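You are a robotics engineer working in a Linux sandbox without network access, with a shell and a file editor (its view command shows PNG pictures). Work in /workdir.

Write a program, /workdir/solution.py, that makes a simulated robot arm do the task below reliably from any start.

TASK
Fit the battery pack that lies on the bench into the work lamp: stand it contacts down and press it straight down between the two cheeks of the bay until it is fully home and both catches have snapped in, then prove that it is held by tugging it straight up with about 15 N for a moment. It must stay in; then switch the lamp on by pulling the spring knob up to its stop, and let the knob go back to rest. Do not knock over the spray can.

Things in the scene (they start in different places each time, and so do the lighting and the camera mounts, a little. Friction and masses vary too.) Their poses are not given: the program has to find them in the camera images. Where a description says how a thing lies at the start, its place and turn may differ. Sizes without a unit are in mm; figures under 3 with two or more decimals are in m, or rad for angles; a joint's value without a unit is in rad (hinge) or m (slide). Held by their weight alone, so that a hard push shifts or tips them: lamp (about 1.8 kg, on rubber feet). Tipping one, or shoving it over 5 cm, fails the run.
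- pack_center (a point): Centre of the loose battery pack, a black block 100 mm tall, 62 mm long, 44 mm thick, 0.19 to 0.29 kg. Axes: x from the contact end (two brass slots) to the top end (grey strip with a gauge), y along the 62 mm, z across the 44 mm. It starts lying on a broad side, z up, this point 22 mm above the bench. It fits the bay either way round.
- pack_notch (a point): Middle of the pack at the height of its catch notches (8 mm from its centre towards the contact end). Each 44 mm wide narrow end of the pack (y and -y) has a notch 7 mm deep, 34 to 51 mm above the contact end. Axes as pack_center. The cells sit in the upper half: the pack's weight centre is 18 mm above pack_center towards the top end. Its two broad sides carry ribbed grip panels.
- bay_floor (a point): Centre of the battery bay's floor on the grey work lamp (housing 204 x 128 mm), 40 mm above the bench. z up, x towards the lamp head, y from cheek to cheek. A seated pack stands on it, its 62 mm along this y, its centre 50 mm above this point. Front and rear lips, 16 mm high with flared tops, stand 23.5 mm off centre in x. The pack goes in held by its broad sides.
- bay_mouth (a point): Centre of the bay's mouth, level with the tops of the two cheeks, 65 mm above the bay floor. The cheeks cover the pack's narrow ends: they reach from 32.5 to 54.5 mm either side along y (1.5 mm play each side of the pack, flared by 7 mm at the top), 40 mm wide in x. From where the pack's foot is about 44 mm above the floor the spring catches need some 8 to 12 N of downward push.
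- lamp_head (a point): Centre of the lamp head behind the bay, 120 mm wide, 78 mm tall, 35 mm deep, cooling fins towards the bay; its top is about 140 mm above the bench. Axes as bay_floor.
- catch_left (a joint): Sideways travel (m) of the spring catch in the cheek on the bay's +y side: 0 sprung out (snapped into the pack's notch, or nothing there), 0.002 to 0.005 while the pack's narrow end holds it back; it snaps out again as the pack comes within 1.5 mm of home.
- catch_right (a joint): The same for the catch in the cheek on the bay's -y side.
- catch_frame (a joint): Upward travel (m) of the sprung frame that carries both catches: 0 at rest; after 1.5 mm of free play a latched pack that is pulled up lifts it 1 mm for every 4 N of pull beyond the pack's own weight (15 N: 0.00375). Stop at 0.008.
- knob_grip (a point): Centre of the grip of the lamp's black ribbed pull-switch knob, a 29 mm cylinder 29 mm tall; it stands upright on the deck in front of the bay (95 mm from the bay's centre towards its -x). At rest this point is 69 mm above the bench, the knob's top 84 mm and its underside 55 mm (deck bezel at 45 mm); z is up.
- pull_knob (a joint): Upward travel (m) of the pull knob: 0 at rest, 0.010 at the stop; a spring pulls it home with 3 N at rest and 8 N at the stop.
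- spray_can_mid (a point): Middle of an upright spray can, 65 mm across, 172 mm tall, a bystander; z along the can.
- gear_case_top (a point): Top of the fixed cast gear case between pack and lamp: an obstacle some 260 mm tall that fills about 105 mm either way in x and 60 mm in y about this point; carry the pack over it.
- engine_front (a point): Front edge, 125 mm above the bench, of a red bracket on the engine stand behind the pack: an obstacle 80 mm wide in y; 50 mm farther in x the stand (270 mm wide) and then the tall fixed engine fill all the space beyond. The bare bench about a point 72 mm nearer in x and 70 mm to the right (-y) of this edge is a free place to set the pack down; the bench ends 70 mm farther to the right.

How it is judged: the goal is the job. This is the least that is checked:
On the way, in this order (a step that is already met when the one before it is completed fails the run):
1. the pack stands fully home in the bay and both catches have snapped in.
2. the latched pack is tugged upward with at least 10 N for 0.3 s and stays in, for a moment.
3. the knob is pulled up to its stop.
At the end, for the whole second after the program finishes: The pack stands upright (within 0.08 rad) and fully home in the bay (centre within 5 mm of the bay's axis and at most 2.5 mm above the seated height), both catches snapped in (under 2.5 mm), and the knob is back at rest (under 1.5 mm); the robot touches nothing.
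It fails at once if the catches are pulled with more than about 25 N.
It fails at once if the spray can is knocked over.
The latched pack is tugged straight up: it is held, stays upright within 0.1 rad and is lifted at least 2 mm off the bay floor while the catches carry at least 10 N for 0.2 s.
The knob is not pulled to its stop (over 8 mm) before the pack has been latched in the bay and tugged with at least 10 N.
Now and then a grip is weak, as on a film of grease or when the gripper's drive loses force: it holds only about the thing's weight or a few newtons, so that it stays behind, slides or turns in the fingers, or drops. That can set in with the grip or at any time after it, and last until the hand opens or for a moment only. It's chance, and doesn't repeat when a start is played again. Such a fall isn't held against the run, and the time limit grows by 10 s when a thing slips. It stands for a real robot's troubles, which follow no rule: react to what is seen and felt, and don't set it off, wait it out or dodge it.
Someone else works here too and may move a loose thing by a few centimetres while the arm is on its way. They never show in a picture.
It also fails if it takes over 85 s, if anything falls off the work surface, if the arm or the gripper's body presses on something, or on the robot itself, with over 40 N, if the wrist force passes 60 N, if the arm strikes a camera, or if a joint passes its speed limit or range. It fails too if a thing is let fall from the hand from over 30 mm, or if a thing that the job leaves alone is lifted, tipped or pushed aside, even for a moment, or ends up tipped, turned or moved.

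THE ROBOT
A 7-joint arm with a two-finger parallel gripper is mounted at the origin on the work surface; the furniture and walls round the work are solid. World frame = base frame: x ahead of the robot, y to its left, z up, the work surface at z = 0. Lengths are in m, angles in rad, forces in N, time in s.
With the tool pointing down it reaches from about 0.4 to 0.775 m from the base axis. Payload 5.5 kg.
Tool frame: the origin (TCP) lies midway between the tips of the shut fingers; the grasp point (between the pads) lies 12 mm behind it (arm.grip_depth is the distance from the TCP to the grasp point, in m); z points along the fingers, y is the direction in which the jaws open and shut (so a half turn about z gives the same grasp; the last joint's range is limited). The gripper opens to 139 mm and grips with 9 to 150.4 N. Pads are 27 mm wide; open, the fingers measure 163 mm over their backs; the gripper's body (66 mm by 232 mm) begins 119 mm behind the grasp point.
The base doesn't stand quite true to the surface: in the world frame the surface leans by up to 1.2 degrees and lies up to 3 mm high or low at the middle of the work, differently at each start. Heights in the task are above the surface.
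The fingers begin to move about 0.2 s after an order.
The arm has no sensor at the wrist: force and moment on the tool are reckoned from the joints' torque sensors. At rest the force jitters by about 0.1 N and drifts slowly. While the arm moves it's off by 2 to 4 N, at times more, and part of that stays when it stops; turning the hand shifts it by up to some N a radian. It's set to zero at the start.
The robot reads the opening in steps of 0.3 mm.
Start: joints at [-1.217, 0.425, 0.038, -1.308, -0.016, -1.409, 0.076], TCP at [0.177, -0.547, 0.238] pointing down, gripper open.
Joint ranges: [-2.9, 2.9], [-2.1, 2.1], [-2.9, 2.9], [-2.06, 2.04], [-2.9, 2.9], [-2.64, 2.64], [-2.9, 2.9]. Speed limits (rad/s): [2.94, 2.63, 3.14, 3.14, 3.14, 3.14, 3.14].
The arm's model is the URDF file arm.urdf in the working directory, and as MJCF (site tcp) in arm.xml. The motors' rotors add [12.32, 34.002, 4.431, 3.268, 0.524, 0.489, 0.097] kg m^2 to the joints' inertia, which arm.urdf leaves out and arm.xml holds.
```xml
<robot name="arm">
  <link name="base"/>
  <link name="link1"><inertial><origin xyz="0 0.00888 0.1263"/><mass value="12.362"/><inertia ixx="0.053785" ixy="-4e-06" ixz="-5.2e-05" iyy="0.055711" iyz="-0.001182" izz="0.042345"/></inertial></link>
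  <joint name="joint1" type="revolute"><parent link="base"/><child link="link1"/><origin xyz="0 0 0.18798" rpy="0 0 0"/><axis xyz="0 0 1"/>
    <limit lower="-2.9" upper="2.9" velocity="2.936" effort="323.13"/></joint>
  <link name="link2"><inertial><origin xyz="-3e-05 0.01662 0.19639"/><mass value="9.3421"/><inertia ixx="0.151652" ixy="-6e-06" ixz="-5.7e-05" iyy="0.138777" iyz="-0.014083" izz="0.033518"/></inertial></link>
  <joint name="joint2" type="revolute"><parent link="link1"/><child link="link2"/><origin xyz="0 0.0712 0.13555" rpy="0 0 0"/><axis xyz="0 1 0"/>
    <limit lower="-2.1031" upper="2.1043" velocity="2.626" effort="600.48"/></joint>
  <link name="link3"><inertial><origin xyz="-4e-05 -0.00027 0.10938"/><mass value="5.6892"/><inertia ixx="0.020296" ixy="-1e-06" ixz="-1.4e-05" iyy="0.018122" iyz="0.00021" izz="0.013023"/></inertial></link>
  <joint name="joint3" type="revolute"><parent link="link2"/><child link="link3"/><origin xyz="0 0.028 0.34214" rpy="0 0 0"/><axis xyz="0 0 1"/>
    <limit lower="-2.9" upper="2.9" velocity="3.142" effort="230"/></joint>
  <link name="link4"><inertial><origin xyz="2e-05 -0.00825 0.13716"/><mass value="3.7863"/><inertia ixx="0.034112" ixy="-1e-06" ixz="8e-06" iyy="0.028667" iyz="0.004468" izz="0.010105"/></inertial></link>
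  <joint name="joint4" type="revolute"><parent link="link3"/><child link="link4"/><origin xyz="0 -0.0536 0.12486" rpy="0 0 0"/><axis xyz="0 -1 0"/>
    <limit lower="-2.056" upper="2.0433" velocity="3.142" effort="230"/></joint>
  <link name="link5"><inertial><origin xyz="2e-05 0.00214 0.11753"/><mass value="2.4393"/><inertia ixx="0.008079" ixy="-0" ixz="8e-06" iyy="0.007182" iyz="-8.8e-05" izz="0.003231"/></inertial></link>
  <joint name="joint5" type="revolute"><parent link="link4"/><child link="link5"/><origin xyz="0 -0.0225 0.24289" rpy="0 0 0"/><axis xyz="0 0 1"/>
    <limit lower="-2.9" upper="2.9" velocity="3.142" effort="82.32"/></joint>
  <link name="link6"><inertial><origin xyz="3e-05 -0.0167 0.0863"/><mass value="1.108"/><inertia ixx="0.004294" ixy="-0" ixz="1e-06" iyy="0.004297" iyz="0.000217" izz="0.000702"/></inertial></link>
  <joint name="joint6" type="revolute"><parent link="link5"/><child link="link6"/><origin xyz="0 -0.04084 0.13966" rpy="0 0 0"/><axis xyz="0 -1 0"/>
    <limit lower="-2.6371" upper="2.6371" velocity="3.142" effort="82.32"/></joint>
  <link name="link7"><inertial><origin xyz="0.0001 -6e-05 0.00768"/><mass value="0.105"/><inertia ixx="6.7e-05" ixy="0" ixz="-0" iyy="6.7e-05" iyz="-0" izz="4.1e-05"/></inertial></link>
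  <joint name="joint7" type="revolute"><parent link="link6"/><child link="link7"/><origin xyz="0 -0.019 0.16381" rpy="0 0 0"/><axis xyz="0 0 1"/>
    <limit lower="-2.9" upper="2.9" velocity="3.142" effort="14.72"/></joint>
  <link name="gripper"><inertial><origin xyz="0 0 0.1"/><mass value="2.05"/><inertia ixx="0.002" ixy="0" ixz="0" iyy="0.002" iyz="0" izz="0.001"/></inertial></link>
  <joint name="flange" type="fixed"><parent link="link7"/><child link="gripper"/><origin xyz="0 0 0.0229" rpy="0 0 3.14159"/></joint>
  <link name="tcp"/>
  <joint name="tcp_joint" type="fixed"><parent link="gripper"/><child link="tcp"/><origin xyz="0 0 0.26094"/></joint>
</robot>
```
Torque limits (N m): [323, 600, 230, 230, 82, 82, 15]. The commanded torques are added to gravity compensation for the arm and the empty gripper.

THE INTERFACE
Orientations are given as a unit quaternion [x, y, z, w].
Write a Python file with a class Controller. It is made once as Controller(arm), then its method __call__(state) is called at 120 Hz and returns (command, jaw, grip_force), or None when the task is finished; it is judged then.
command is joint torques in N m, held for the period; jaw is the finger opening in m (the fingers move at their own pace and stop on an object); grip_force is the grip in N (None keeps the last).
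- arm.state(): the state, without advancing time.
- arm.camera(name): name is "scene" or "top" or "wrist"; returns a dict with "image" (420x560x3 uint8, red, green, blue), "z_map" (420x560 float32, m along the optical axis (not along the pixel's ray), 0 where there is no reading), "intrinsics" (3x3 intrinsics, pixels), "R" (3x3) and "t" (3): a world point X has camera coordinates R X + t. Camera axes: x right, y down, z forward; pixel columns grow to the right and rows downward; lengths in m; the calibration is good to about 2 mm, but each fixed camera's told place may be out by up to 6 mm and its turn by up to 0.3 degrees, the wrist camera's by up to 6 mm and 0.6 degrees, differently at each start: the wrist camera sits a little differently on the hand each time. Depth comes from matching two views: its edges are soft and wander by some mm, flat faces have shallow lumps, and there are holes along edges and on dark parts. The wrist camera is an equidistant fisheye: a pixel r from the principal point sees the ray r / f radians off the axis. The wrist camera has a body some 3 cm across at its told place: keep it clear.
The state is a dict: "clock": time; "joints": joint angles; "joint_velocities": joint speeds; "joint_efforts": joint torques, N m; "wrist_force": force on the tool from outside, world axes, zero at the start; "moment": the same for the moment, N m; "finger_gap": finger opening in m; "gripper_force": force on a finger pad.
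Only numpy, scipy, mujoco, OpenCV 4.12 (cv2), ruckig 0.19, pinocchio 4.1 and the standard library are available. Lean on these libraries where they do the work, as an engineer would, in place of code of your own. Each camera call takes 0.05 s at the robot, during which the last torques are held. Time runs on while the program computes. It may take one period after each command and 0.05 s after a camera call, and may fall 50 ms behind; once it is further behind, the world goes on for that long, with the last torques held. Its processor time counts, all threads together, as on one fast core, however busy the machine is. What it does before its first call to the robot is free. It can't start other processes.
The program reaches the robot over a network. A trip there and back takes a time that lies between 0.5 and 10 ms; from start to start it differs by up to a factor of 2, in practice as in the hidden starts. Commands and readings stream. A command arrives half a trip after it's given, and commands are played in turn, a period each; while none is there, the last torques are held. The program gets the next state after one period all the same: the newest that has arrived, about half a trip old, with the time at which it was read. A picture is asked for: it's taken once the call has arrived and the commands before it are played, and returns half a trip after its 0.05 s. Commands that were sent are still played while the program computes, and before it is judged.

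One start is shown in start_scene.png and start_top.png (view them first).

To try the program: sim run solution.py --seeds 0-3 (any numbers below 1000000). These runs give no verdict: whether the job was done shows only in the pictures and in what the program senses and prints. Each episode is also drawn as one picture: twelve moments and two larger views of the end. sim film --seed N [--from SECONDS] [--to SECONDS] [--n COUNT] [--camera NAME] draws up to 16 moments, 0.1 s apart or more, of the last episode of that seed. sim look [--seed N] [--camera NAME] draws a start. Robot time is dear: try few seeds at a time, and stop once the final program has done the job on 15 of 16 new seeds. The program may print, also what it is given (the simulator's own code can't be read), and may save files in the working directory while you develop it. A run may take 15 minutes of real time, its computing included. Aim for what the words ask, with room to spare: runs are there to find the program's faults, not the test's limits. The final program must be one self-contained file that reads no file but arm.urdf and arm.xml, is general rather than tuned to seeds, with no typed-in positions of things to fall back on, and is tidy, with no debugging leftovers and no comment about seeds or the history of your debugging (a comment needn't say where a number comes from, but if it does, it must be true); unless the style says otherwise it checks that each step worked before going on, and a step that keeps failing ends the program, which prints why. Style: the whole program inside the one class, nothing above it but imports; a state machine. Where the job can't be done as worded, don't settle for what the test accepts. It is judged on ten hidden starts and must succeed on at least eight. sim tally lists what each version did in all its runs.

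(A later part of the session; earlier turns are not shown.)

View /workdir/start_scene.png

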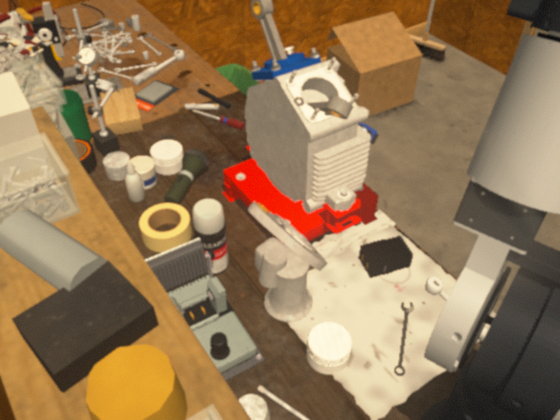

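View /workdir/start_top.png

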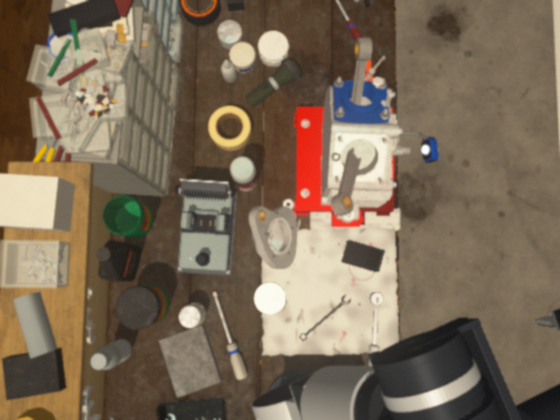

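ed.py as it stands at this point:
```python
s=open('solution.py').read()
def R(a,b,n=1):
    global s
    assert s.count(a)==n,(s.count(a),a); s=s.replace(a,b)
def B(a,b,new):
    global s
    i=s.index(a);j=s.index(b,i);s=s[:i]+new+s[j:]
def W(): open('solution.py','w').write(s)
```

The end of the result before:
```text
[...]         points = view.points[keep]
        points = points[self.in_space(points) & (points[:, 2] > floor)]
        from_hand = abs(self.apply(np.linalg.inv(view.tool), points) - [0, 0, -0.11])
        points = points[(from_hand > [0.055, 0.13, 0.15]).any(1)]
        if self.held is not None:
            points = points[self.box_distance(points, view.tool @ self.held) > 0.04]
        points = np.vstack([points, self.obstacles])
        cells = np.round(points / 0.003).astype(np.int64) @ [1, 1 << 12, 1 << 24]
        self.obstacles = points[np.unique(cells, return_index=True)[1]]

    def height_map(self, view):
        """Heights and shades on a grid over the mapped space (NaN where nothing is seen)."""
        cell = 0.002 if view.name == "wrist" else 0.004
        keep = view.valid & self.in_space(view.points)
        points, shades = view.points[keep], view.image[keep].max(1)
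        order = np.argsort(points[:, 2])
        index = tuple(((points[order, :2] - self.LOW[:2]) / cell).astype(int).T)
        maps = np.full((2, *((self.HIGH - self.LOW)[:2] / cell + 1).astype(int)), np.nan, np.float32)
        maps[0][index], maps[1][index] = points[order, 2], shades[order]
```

```bash
cd /workdir; python - <<'E'
from ed import *
R("""        map_scene > calibrate > pick > set_down > pick > carry > insert > tug
                  > let_go > pull_knob > verify
""","""        map_scene > calibrate > pick > set_down > inspect_pack > pick > carry
                  > insert > tug > let_go > pull_knob > verify
""")
R("yield from self.lower(0.0)","yield from self.lower()")
R('''    def lower(self, height):
        """Lowers the held pack onto a surface at about `height` and lets go of it."""''','''    def lower(self):
        """Lowers the held pack onto the bench and lets go of it."""''')
R("self.lowest(self.tool() @ self.held) - height, 0.0)","self.lowest(self.tool() @ self.held), 0.0)")
R("> height + 0.012:","> 0.012:")
R("""        pivot = self.pose([0, 0, -self.arm.grip_depth])
""","""        pivot = np.array([0, 0, -self.arm.grip_depth])
""")
R("self.pose(slide * down) @ pivot @ self.nudge(np.array([0, 0, 0, 0, turn, 0])) @ np.linalg.inv(pivot)","self.pose(pivot + slide * down, pin.exp3(np.array([0, turn, 0]))) @ self.pose(-pivot)")
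R("""        yield from self.line(self.pose(foot, pin.exp3(self.lamp[:3, :3] @ turn)) @ self.pose(-foot) @ self.tool(), np.inf)""","""        about_foot = self.pose(foot, pin.exp3(self.lamp[:3, :3] @ turn)) @ self.pose(-foot)
        yield from self.line(about_foot @ self.tool(), limit=np.inf)""")
R("""            timed = CubicSpline(phases, curve(CubicSpline(cruise / cruise[-1], fine)(gone / gone[-1])), bc_type="clamped")""","""            along = CubicSpline(cruise / cruise[-1], fine)(gone / gone[-1])
            timed = CubicSpline(phases, curve(along), bc_type="clamped")""")
R("# obstacle distances are exact up to this","# obstacle distances are capped at this")
R("        for back in (0.05, 0.0):\n","        for back in (0.05, 0.0):        # close in by two stages, looking before each\n")
R('''    def let_go(self):
''','''    def let_go(self):
        """Leaves the pack in the bay."""
''')
R('''    def plan_pick(self):
''','''    def plan_pick(self):
        """A grasp for the bay; failing that, one to stand the pack up; failing that, one to lay it better."""
''')
W()
E
awk 'length>120' solution.py; sim run solution.py --seeds 100-107 | grep -v drawn
```

```text
seed 100: ran (41.59 s, 3.47 s of it while the program computed)
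  peaks (forces smoothed over 0.04 s; joint_speed as a share of its limit): {'wrist_N': 17.63, 'joint_speed': 0.7}
  printed:
    Tug: 14.3 N, 4.7 mm up
    Knob: 10.6 N, seen 10.2 mm up
    At the end the knob is -0.0 mm and the pack 0.3 mm up
    Done after 40.2 s
seed 101: ran (40.65 s, 2.75 s of it while the program computed)
  peaks (forces smoothed over 0.04 s; joint_speed as a share of its limit): {'wrist_N': 20.1, 'joint_speed': 0.7}
  printed:
    Tug: 14.2 N, 4.9 mm up
    Knob: 10.9 N, seen 9.9 mm up
    At the end the knob is 0.4 mm and the pack 0.3 mm up
    Done after 39.3 s
seed 102: ran (41.01 s, 3.6 s of it while the program computed)
  peaks (forces smoothed over 0.04 s; joint_speed as a share of its limit): {'wrist_N': 19.83, 'joint_speed': 0.7}; upsets: ['pack was moved 26 mm at 2.2 s']
  printed:
    Tug: 14.3 N, 4.9 mm up
    Knob: 11.6 N, seen 9.9 mm up
    At the end the knob is 0.0 mm and the pack -0.1 mm up
    Done after 39.7 s
seed 103: ran (41.04 s, 3.16 s of it while the program computed)
  peaks (forces smoothed over 0.04 s; joint_speed as a share of its limit): {'wrist_N': 19.19, 'joint_speed': 0.7}; upsets: ['pack was moved 18 mm at 1.8 s']
  printed:
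    Tug: 14.3 N, 5.0 mm up
    Knob: 12.5 N, seen 9.8 mm up
    At the end the knob is -0.2 mm and the pack 0.1 mm up
    Done after 39.7 s
seed 104: ran (44.0 s, 1.96 s of it while the program computed)
  peaks (forces smoothed over 0.04 s; joint_speed as a share of its limit): {'wrist_N': 27.31, 'joint_speed': 0.7}
  printed:
    Tug: 14.1 N, 5.0 mm up
    Knob: 10.5 N, seen 10.2 mm up
    At the end the knob is 0.2 mm and the pack 0.8 mm up
    Done after 42.6 s
seed 105: ran (44.35 s, 3.49 s of it while the program computed)
  peaks (forces smoothed over 0.04 s; joint_speed as a share of its limit): {'wrist_N': 19.21, 'joint_speed': 0.7}; upsets: ['pack was moved 29 mm at 4.3 s']
  printed:
    5.6 s, pick: the pack has been moved
    Tug: 14.1 N, 4.9 mm up
    Knob: 10.1 N, seen 10.1 mm up
    At the end the knob is -0.1 mm and the pack 0.0 mm up
    Done after 43.0 s
seed 106: ran (40.85 s, 2.54 s of it while the program computed)
  peaks (forces smoothed over 0.04 s; joint_speed as a share of its limit): {'wrist_N': 22.14, 'joint_speed': 0.7}
  printed:
    Tug: 14.1 N, 4.7 mm up
    Knob: 12.1 N, seen 10.0 mm up
    At the end the knob is -0.0 mm and the pack 0.6 mm up
    Done after 39.5 s
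seed 107: ran (38.78 s, 1.88 s of it while the program computed)
  peaks (forces smoothed over 0.04 s; joint_speed as a share of its limit): {'wrist_N': 20.7, 'joint_speed': 0.7}
  printed:
    Tug: 14.4 N, 4.9 mm up
    Knob: 12.1 N, seen 10.0 mm up
    At the end the knob is -0.0 mm and the pack 0.1 mm up
    Done after 37.4 s
8 run
```

```bash
cd /workdir && sim run solution.py --seeds 108-115 2>&1 | tail -150
```

```text
seed 108: ran (40.46 s, 2.63 s of it while the program computed)
  peaks (forces smoothed over 0.04 s; joint_speed as a share of its limit): {'wrist_N': 17.65, 'joint_speed': 0.7}; upsets: ['pack was moved 27 mm at 1.5 s']
  printed:
    Tug: 14.2 N, 4.9 mm up
    Knob: 10.4 N, seen 10.1 mm up
    At the end the knob is 0.2 mm and the pack 0.5 mm up
    Done after 39.1 s
seed 109: ran (40.85 s, 2.67 s of it while the program computed)
  peaks (forces smoothed over 0.04 s; joint_speed as a share of its limit): {'wrist_N': 17.0, 'joint_speed': 0.7}
  printed:
    Tug: 14.2 N, 4.8 mm up
    Knob: 11.5 N, seen 9.8 mm up
    At the end the knob is -0.2 mm and the pack 0.2 mm up
    Done after 39.5 s
seed 110: ran (40.98 s, 2.84 s of it while the program computed)
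  peaks (forces smoothed over 0.04 s; joint_speed as a share of its limit): {'wrist_N': 19.06, 'joint_speed': 0.7}
  printed:
    Tug: 14.2 N, 5.0 mm up
    Knob: 11.8 N, seen 10.0 mm up
    At the end the knob is -0.1 mm and the pack 0.3 mm up
    Done after 39.6 s
seed 111: ran (40.47 s, 3.17 s of it while the program computed)
  peaks (forces smoothed over 0.04 s; joint_speed as a share of its limit): {'wrist_N': 19.48, 'joint_speed': 0.67}
  printed:
    Tug: 14.1 N, 4.9 mm up
    Knob: 12.1 N, seen 10.2 mm up
    At the end the knob is -0.0 mm and the pack 0.5 mm up
    Done after 39.1 s
seed 112: ran (47.8 s, 2.81 s of it while the program computed)
  peaks (forces smoothed over 0.04 s; joint_speed as a share of its limit): {'wrist_N': 15.88, 'joint_speed': 0.7}
  printed:
    19.7 s, pick: the grip gave way as the pack was lifted
    Tug: 14.2 N, 4.4 mm up
    Knob: 11.6 N, seen 10.0 mm up
    At the end the knob is -0.0 mm and the pack 0.4 mm up
    Done after 46.5 s
seed 113: ran (40.52 s, 2.25 s of it while the program computed)
  peaks (forces smoothed over 0.04 s; joint_speed as a share of its limit): {'wrist_N': 18.78, 'joint_speed': 0.7}
  printed:
    Tug: 14.1 N, 5.0 mm up
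    Knob: 11.3 N, seen 10.3 mm up
    At the end the knob is 0.2 mm and the pack 0.7 mm up
    Done after 39.2 s
seed 114: ran (41.19 s, 2.17 s of it while the program computed)
  peaks (forces smoothed over 0.04 s; joint_speed as a share of its limit): {'wrist_N': 18.73, 'joint_speed': 0.7}
  printed:
    Tug: 14.1 N, 4.9 mm up
    Knob: 10.8 N, seen 9.6 mm up
    At the end the knob is -0.2 mm and the pack -0.4 mm up
    Done after 39.8 s
seed 115: ran (40.9 s, 2.73 s of it while the program computed)
  peaks (forces smoothed over 0.04 s; joint_speed as a share of its limit): {'wrist_N': 18.18, 'joint_speed': 0.7}
  printed:
    Tug: 14.4 N, 5.0 mm up
    Knob: 10.9 N, seen 10.0 mm up
    At the end the knob is -0.2 mm and the pack -0.1 mm up
    Done after 39.5 s
seed 108 drawn, picture: /workdir/pics/film_54_108.png
seed 109 drawn, picture: /workdir/pics/film_54_109.png
seed 110 drawn, picture: /workdir/pics/film_54_110.png
seed 111 drawn, picture: /workdir/pics/film_54_111.png
seed 112 drawn, picture: /workdir/pics/film_54_112.png
seed 113 drawn, picture: /workdir/pics/film_54_113.png
seed 114 drawn, picture: /workdir/pics/film_54_114.png
seed 115 drawn, picture: /workdir/pics/film_54_115.png
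8 run
```

View /workdir/pics/film_54_112.png

```bash
cd /workdir && sim tally | tail -30; ls pics | grep _10; head -20 solution.py
```

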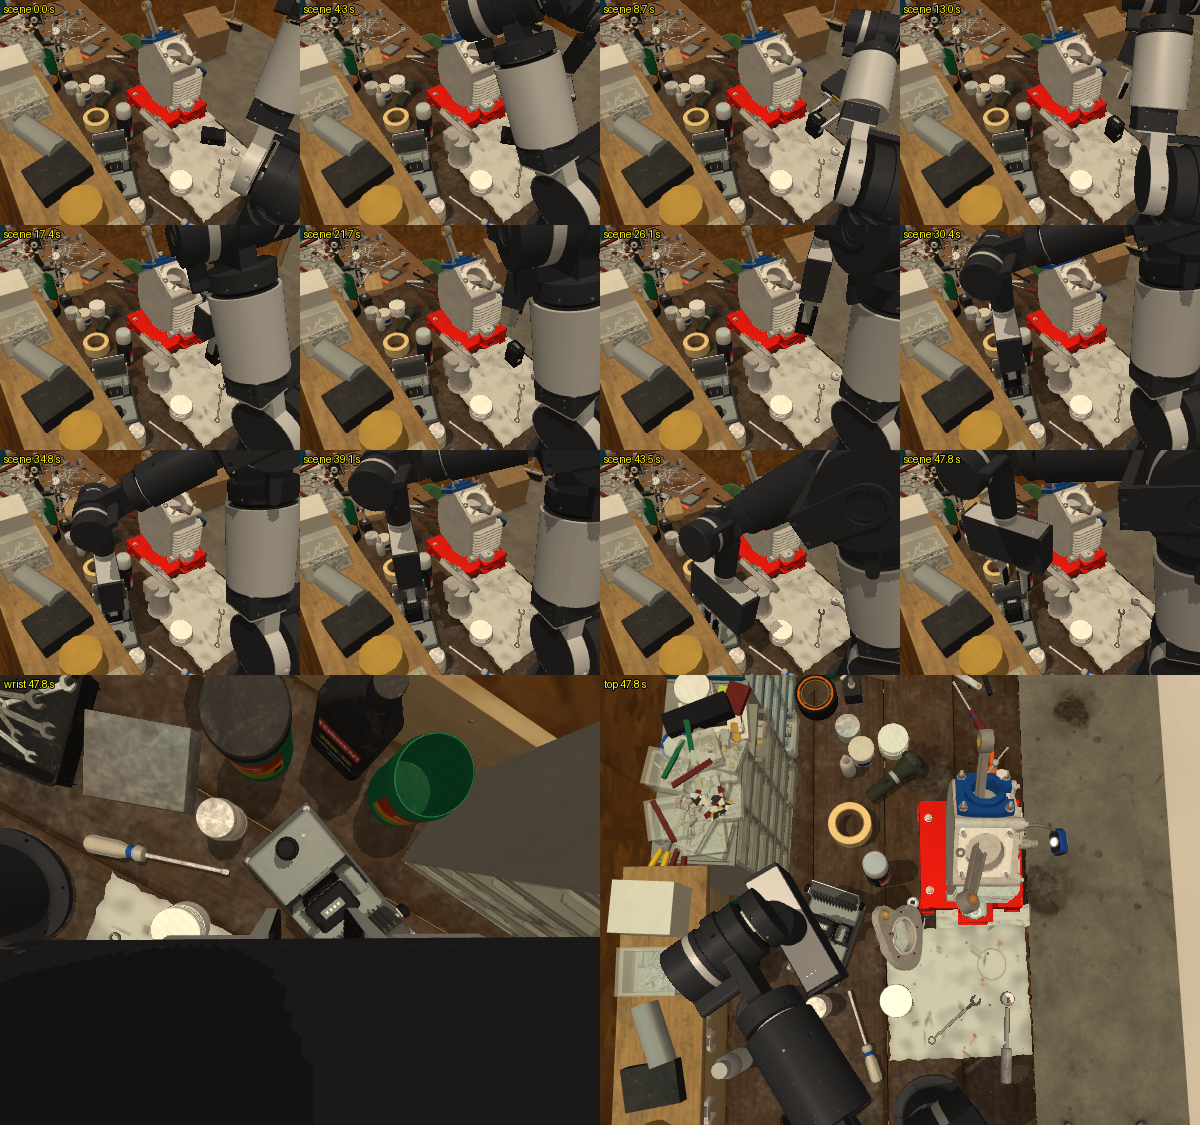

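```text
versions 1-4: 12 runs
version 5, dev2.py: 2 runs, on seeds 2-3; peak wrist force 20 N, highest fall 0 mm, largest shift of a thing to be left alone 1 mm
version 6, dev.py: 8 runs, on seeds 2-4,6-10; peak wrist force 23 N, highest fall 0 mm, largest shift of a thing to be left alone 2 mm
version 7, dev.py: 8 runs, on seeds 4,8,11,13,15,20,23,27; peak wrist force 21 N, highest fall 0 mm, largest shift of a thing to be left alone 2 mm
version 8, i_turn.py: 1 runs, on seeds 11; peak wrist force 18 N, highest fall 0 mm, largest shift of a thing to be left alone 1 mm
version 9, i_early.py: 1 runs, on seeds 13; peak wrist force 11 N, highest fall 78 mm, largest shift of a thing to be left alone 2 mm
version 10, i_ins.py: 1 runs, on seeds 15; peak wrist force 20 N, highest fall 0 mm, largest shift of a thing to be left alone 2 mm
version 11, i_tug.py: 1 runs, on seeds 20; peak wrist force 21 N, highest fall 0 mm, largest shift of a thing to be left alone 2 mm
version 12, i_turn.py: 1 runs, on seeds 11; peak wrist force 18 N, highest fall 16 mm, largest shift of a thing to be left alone 1 mm
version 13, i_early.py: 1 runs, on seeds 13; peak wrist force 6 N, highest fall 747 mm, largest shift of a thing to be left alone 2 mm
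version 14, i_look.py: 1 runs, on seeds 4; peak wrist force 20 N, highest fall 26 mm, largest shift of a thing to be left alone 1 mm
version 15, i_knob.py: 1 runs, on seeds 8; peak wrist force 19 N, highest fall 0 mm, largest shift of a thing to be left alone 1 mm
version 16, solution.py as it stands: 16 runs, on seeds 100-115; peak wrist force 27 N, highest fall 0 mm, largest shift of a thing to be left alone 2 mm
film_22_10.png
film_46_100.png
film_46_101.png
film_46_102.png
film_46_103.png
film_46_104.png
film_46_105.png
film_46_106.png
film_46_107.png
film_54_108.png
film_54_109.png
look_10.png
from collections import Counter
from itertools import product
from types import SimpleNamespace

import cv2
import mujoco
import numpy as np
import pinocchio as pin
from scipy.integrate import cumulative_trapezoid
from scipy.interpolate import CubicSpline
from scipy.ndimage import gaussian_filter1d, grey_closing, grey_opening, label, map_coordinates
from scipy.optimize import least_squares
from scipy.spatial import cKDTree
from scipy.spatial.distance import cdist
from scipy.spatial.transform import Rotation


class Controller:
    """Fits the battery pack into the work lamp, tugs it and pulls the switch knob.
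```

```bash
cd /workdir && sim film --seed 104 --from 22 --to 35 --n 16 --camera wrist; sim film --seed 112 --from 17.5 --to 23.5 --n 16 --camera wrist; grep -n "gave way" -B22 -A8 solution.py | sed -n 1,120p; grep -rn "upsets" --include=*.txt --include=*.log . /tmp/bash_jobs.*/*/stdout 2>/dev/null | grep -o "upsets.*" | sort | uniq | head -30
```

View /workdir/pics/film_46_104.png

```text
picture: /workdir/pics/part_2_104.png
picture: /workdir/pics/part_3_112.png
210-                self.place_view(view)
211-            seen, quality = self.fit_resting_pack(view, self.pack)
212-            shift, turn = self.difference(self.pack, seen)
213-            if quality < 0.7 or shift > 0.008 or turn > 0.1:
214-                raise self.Fault("the pack has been moved", "inspect_pack")
215-            self.pack = seen
216-            target = self.pack @ grasp.pose
217-            yield from self.line(target @ self.pose([0, 0, -back]), 12.0, 0.3 if back else 0.09)
218-
219-        self.tugged = False
220-        yield from self.close(grasp.width, "inspect_pack")
221-        yield from self.take_hold(grasp.width)
222-        if self.in_bay(self.pack):
223-            return "insert"
224-        lift = 0.025 * self.UP - 0.008 * target[:3, 2]
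225-        yield from self.line(self.pose(lift) @ self.tool())
226-        if (yield from self.check_hold()) or self.grip_weak():
227-            yield from self.zero_force()
228-            way = np.linalg.norm(lift)
229-            yield from self.press(-lift / way, 10.0, way, rush=way, dwell=0.05)
230-            self.held = None
231-            yield from self.open(grasp.gap)
232:            raise self.Fault("the grip gave way as the pack was lifted", "inspect_pack")
233-        return self.next_step()
234-
235-    def set_down(self):
236-        """Stands the held pack on the free place (or lays it there, if only that is possible)."""
237-        yield from self.withdraw()
238-        for attempt in range(3):
239-            place = (self.plan_place(self.held, self.width, self.q, True)
240-                     or self.plan_place(self.held, self.width, self.q, False))
```

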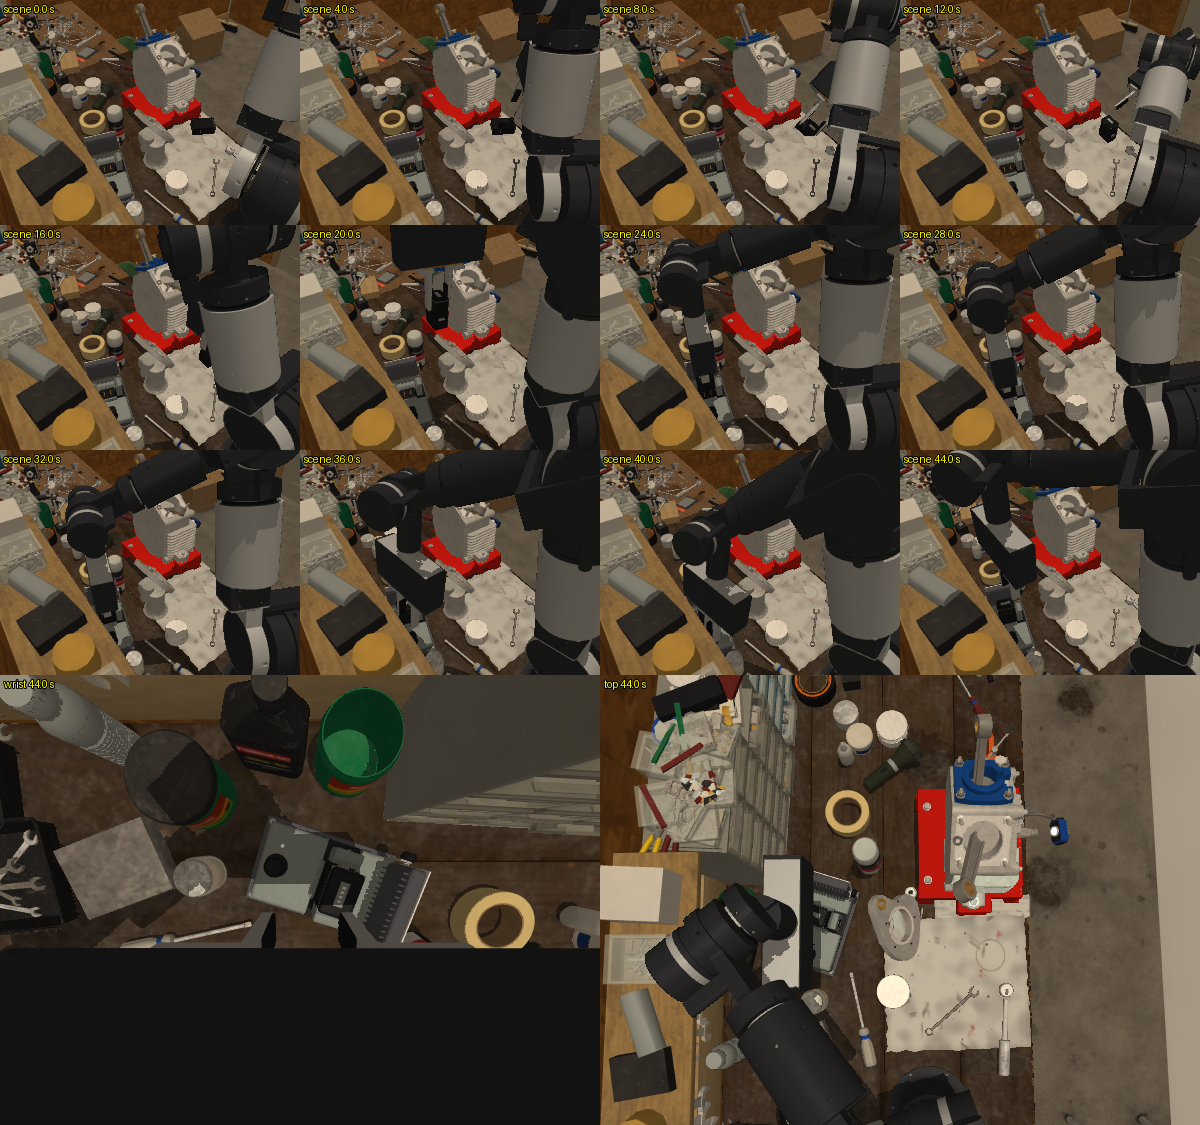

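View /workdir/pics/part_2_104.png

View /workdir/pics/part_3_112.png

```bash
cd /workdir && grep -n "def insert" -A110 solution.py; grep -n "def grip_weak" -A8 solution.py; grep -n "def check_hold" -A30 solution.py; grep -n "open(\|\.load\|\.save" solution.py | grep -v self.open
```

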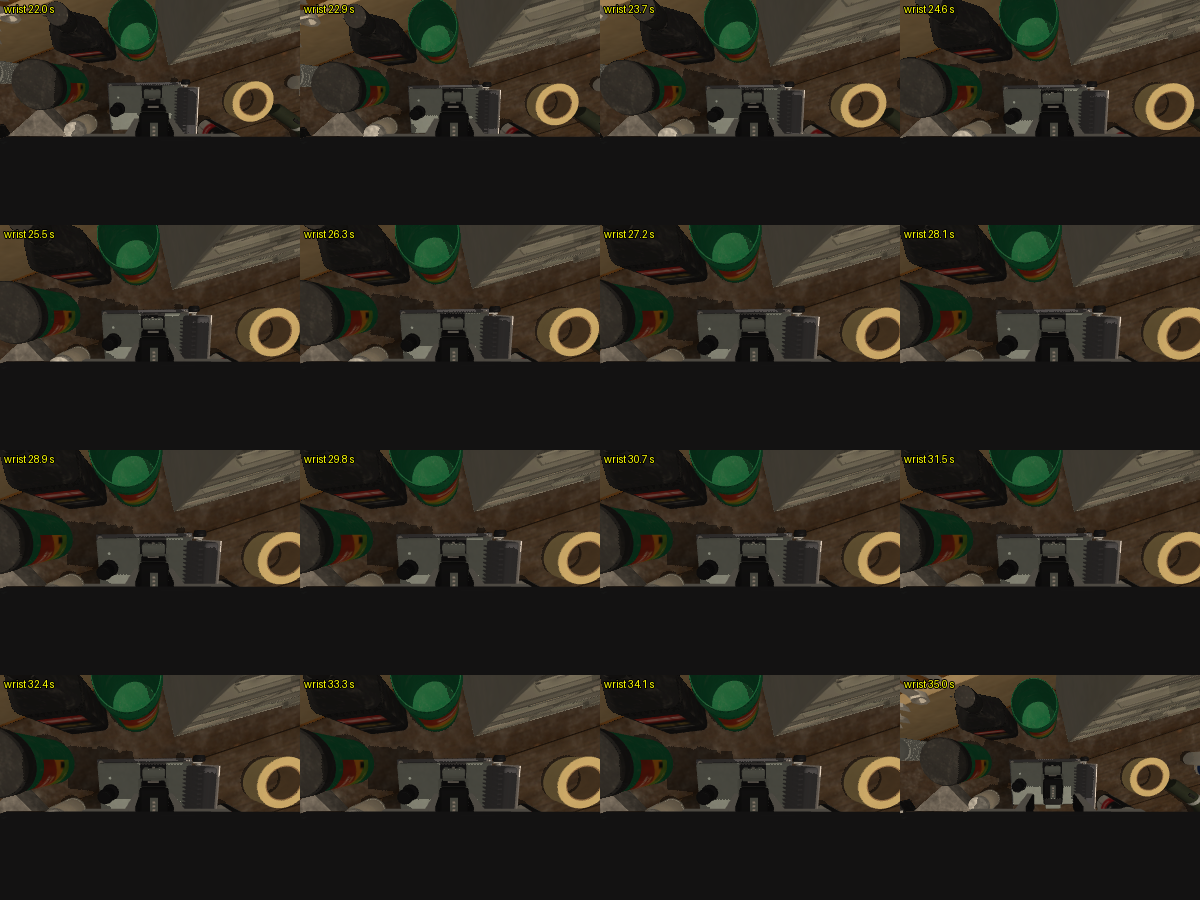

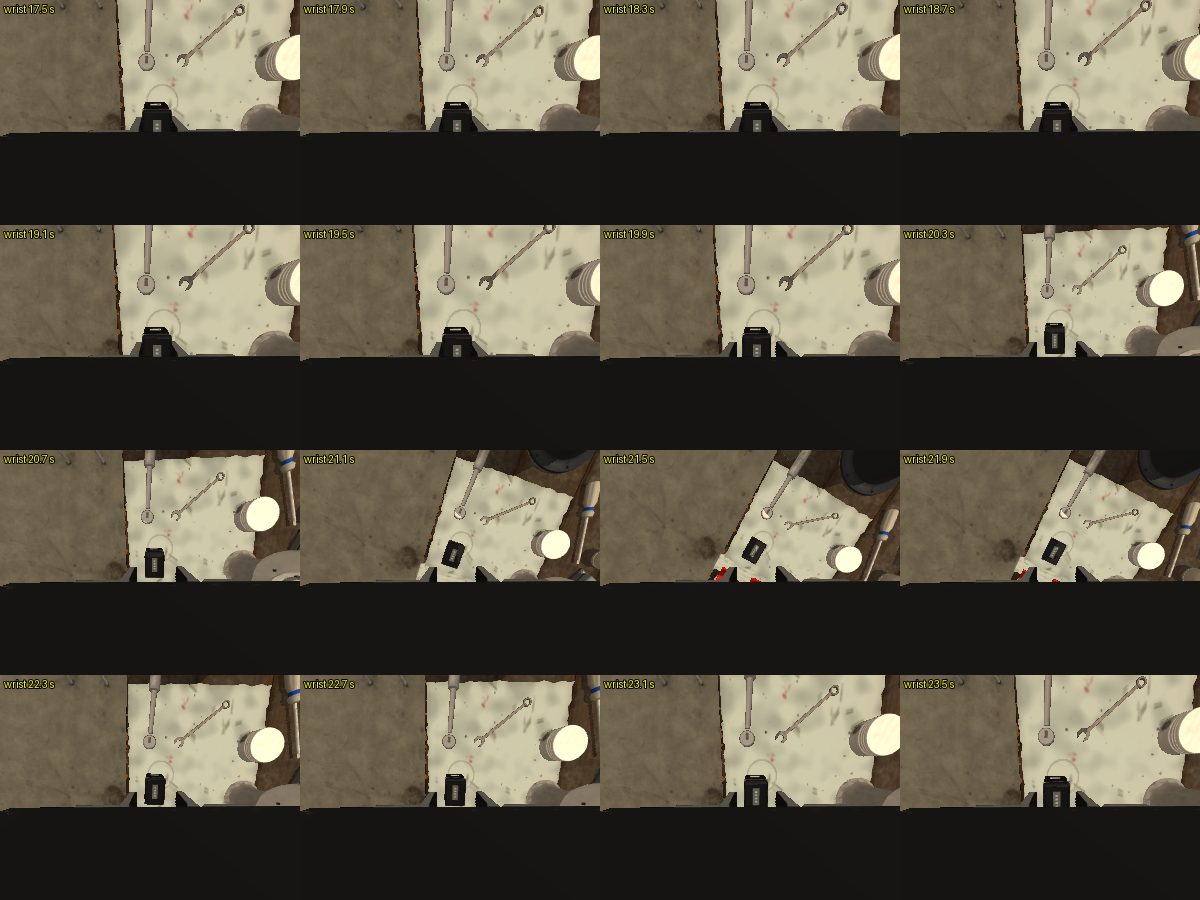

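```text
276:    def insert(self):
277-        """Presses the pack straight down until it stands on the bay's floor."""
278-        down = -self.lamp[:3, 2]
279-        yield from self.zero_force()
280-        if self.foot_height() > 0.033:
281-            # Held dead level, the foot hooks on both catches' noses at once and needs about 23 N
282-            # to pass; a degree of lean lets them give way in turn.
283-            yield from self.lean(np.radians([1.0, 1.0, 0.0]))
284-            gap = self.foot_height() - 0.03
285-            yield from self.press(down, self.PUSH_LIMIT, gap, rush=gap, dwell=0.05, give=True)
286-            yield from self.lean(np.radians([-1.0, -1.0, 0.0]))
287-        gap = self.foot_height()
288-        _, force = yield from self.press(down, self.SEAT_FORCE, gap + 0.005, rush=gap - 0.003, dwell=0.2, give=True)
289-        yield from self.press(down, 2.0, 0.0, dwell=0.05)
290-        yield from self.check_hold()
291-        if force < 0.8 * self.SEAT_FORCE:
292-            raise self.Fault("the fingers slid while pressing", "regrip")
293-        if self.foot_height() > 0.008:
294-            raise self.Fault(f"the pack jams {self.foot_height() * 1e3:.0f} mm above the floor", "carry")
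295-        return "tug"
296-
297-    def regrip(self):
298-        """Takes a fresh grip on the pack in the bay, opening just enough to let go of it."""
299-        if not self.in_bay(self.tool() @ self.held):
300-            return self.next_step()
301-        yield from self.release(0.012)
302-        upright = self.nearest_seated(self.pack)
303-        upright[:3, 3] = self.pack[:3, 3]
304-        targets = [upright @ self.grasp_pose(2, 0.0, self.TOP_GRASP, flip) for flip in (1, -1)]
305-        yield from self.line(min(targets, key=lambda t: self.difference(t, self.tool())[1]))
306-        yield from self.close(self.width, "inspect_pack")
307-        yield from self.take_hold(self.width)
308-        return "insert"
309-
310-    def tug(self):
311-        """Pulls the pack up against its catches."""
312-        up = self.lamp[:3, 2]
313-        play, _ = yield from self.press(up, self.TUG_FORCE, 0.001, dwell=0.05)
314-        yield from self.zero_force()    # within the free play the hand carries just the pack's weight
315-        lift, force = yield from self.press(up, self.TUG_FORCE, 0.0065 - play, dwell=0.7, give=True)
316-        print(f"Tug: {force:.1f} N, {(play + lift) * 1e3:.1f} mm up")
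317-        yield from self.press(-up, 2.0, play + lift, dwell=0.05)
318-        slipped = yield from self.check_hold()
319-        if force < 0.78 * self.TUG_FORCE:
320-            raise self.Fault("the fingers slid" if slipped else "the catches did not hold", "regrip")
321-        self.tugged = True
322-        return "let_go"
323-
324-    def let_go(self):
325-        """Leaves the pack in the bay."""
326-        yield from self.release()
327-        yield from self.withdraw()
328-        return "pull_knob"
329-
330-    def pull_knob(self):
331-        """Pulls the knob to its stop and eases it back."""
332-        yield from self.withdraw()
333-        self.build_field()
334-        self.jaw = 0.055
335-        yield from self.move(self.plan_knob())
336-        view = yield from self.picture("wrist")
337-        knob = self.find_knob(view, self.knob)
338-        if knob is None or np.linalg.norm(knob - self.knob) > 0.008:
339-            self.add_obstacles(view)
340-            self.locate_lamp(view)
341-            self.pack = self.nearest_seated(self.pack)
342-            raise self.Fault("the knob is not where it was", "pull_knob")
343-        self.knob = knob
344-        up = self.lamp[:3, 2]
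345-        target = self.on_knob(self.tool()[:3, :3])
346-        yield from self.line(self.pose(0.04 * up) @ target)
347-        yield from self.line(target, limit=12.0, speed=0.08)
348-        yield from self.zero_force()
349-        yield from self.close(0.029, "pull_knob")
350-
351-        lift, force = yield from self.press(up, self.KNOB_FORCE, 0.0108, rush=0.008, dwell=0.25, give=True)
352-        self.load = force
353-        travel = self.heights_on_deck((yield from self.picture("wrist")))[0]
354-        self.load = 0.0
355-        print(f"Knob: {force:.1f} N, seen {travel * 1e3:.1f} mm up")
356-        yield from self.press(-up, 1.0, lift, rush=lift - 0.002, dwell=0.05, give=True)
357-        yield from self.open(0.055)
358-        if not travel > 0.009:
359-            raise self.Fault("the knob did not come up to its stop", "pull_knob")
360-        return "verify"
361-
362-    def verify(self):
363-        """Backs off and checks that the pack is home and the knob at rest."""
364-        yield from self.withdraw()
365-        middle = (self.knob + self.pack[:3, 3]) / 2
366-        yield from self.move(self.viewpoint(middle, 0.16, np.radians(range(-180, 180, 30))))
367-        view = yield from self.picture("wrist")
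368-        self.locate_lamp(view)
369-        self.pack = self.nearest_seated(self.pack)
370-        knob, pack = self.heights_on_deck(view)
371-        print(f"At the end the knob is {knob * 1e3:.1f} mm and the pack {pack * 1e3:.1f} mm up")
372-        if not abs(pack) < 0.0025:
373-            raise self.Fault("the pack is not seen home in the bay", "inspect_pack")
374-        if not abs(knob) < 0.002:
375-            raise self.Fault("the knob is not seen at rest", "pull_knob")
376-        return "done"
377-
378-    # ------------------------------------------------------------------ the pack in the hand
379-
380-    def open(self, gap):
381-        self.jaw = gap
382-        for _ in range(180):
383-            yield
384-            if self.state["finger_gap"] > gap - 0.003:
385-                return
386-        raise self.Fault("the gripper does not open", None)
438:    def grip_weak(self):
439-        return self.state["gripper_force"] < 0.85 * self.GRIP
440-
441-    def grip_lost(self):
442-        return self.held is not None and self.state["finger_gap"] < self.width - 0.008
443-
444-    def watch_grip(self):
445-        if self.grip_lost():
446-            self.pack, self.held = self.tool() @ self.held, None
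407:    def check_hold(self, view=None):
408-        """Looks at the held pack; returns whether it has slipped in the fingers."""
409-        if view is None:
410-            view = yield from self.picture("wrist")
411-        self.watch_grip()
412-        down = view.tool[:3, :3].T @ -self.UP * [1, 0, 1]
413-        pivot = np.array([0, 0, -self.arm.grip_depth])
414-        in_bay = self.in_bay(view.tool @ self.held)
415-        if in_bay:
416-            slips = [self.pose(slide * down) for slide in (-0.015, -0.03, -0.045, 0.012)]
417-        else:
418-            slips = [self.pose(pivot + slide * down, pin.exp3(np.array([0, turn, 0]))) @ self.pose(-pivot)
419-                     for turn in (0.0, 0.4, -0.4, 0.9, -0.9) for slide in (0.012, 0.028, 0.044)]
420-        seen, quality = None, 0.0
421-        for slip in [np.eye(4), *slips]:
422-            fit, agreement = self.fit_held_pack(view, slip @ self.held)
423-            agreement -= 0.15 * self.difference(fit, self.held)[1]      # of two that fit, the less turned
424-            if agreement > quality:
425-                seen, quality = fit, agreement
426-            if quality > 0.9:
427-                break
428-        if quality < 0.5:
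429-            print("The pack is not clearly seen in the fingers")
430-            return False
431-        shift, turn = self.difference(self.held, seen)
432-        if shift < (0.0025 if in_bay else 0.004) and turn < 0.07:
433-            return False
434-        print(f"The pack slipped by {shift * 1e3:.0f} mm and {np.degrees(turn):.0f} degrees")
435-        self.held = seen
436-        return True
437-
104:        self.load = 0.0                 # a downward pull on the empty hand, to be carried
352:        self.load = force
354:        self.load = 0.0
380:    def open(self, gap):
1183:        torque = self.kinematics(q)[1][2] * (self.load if self.held is None else self.PACK_WEIGHT)
```

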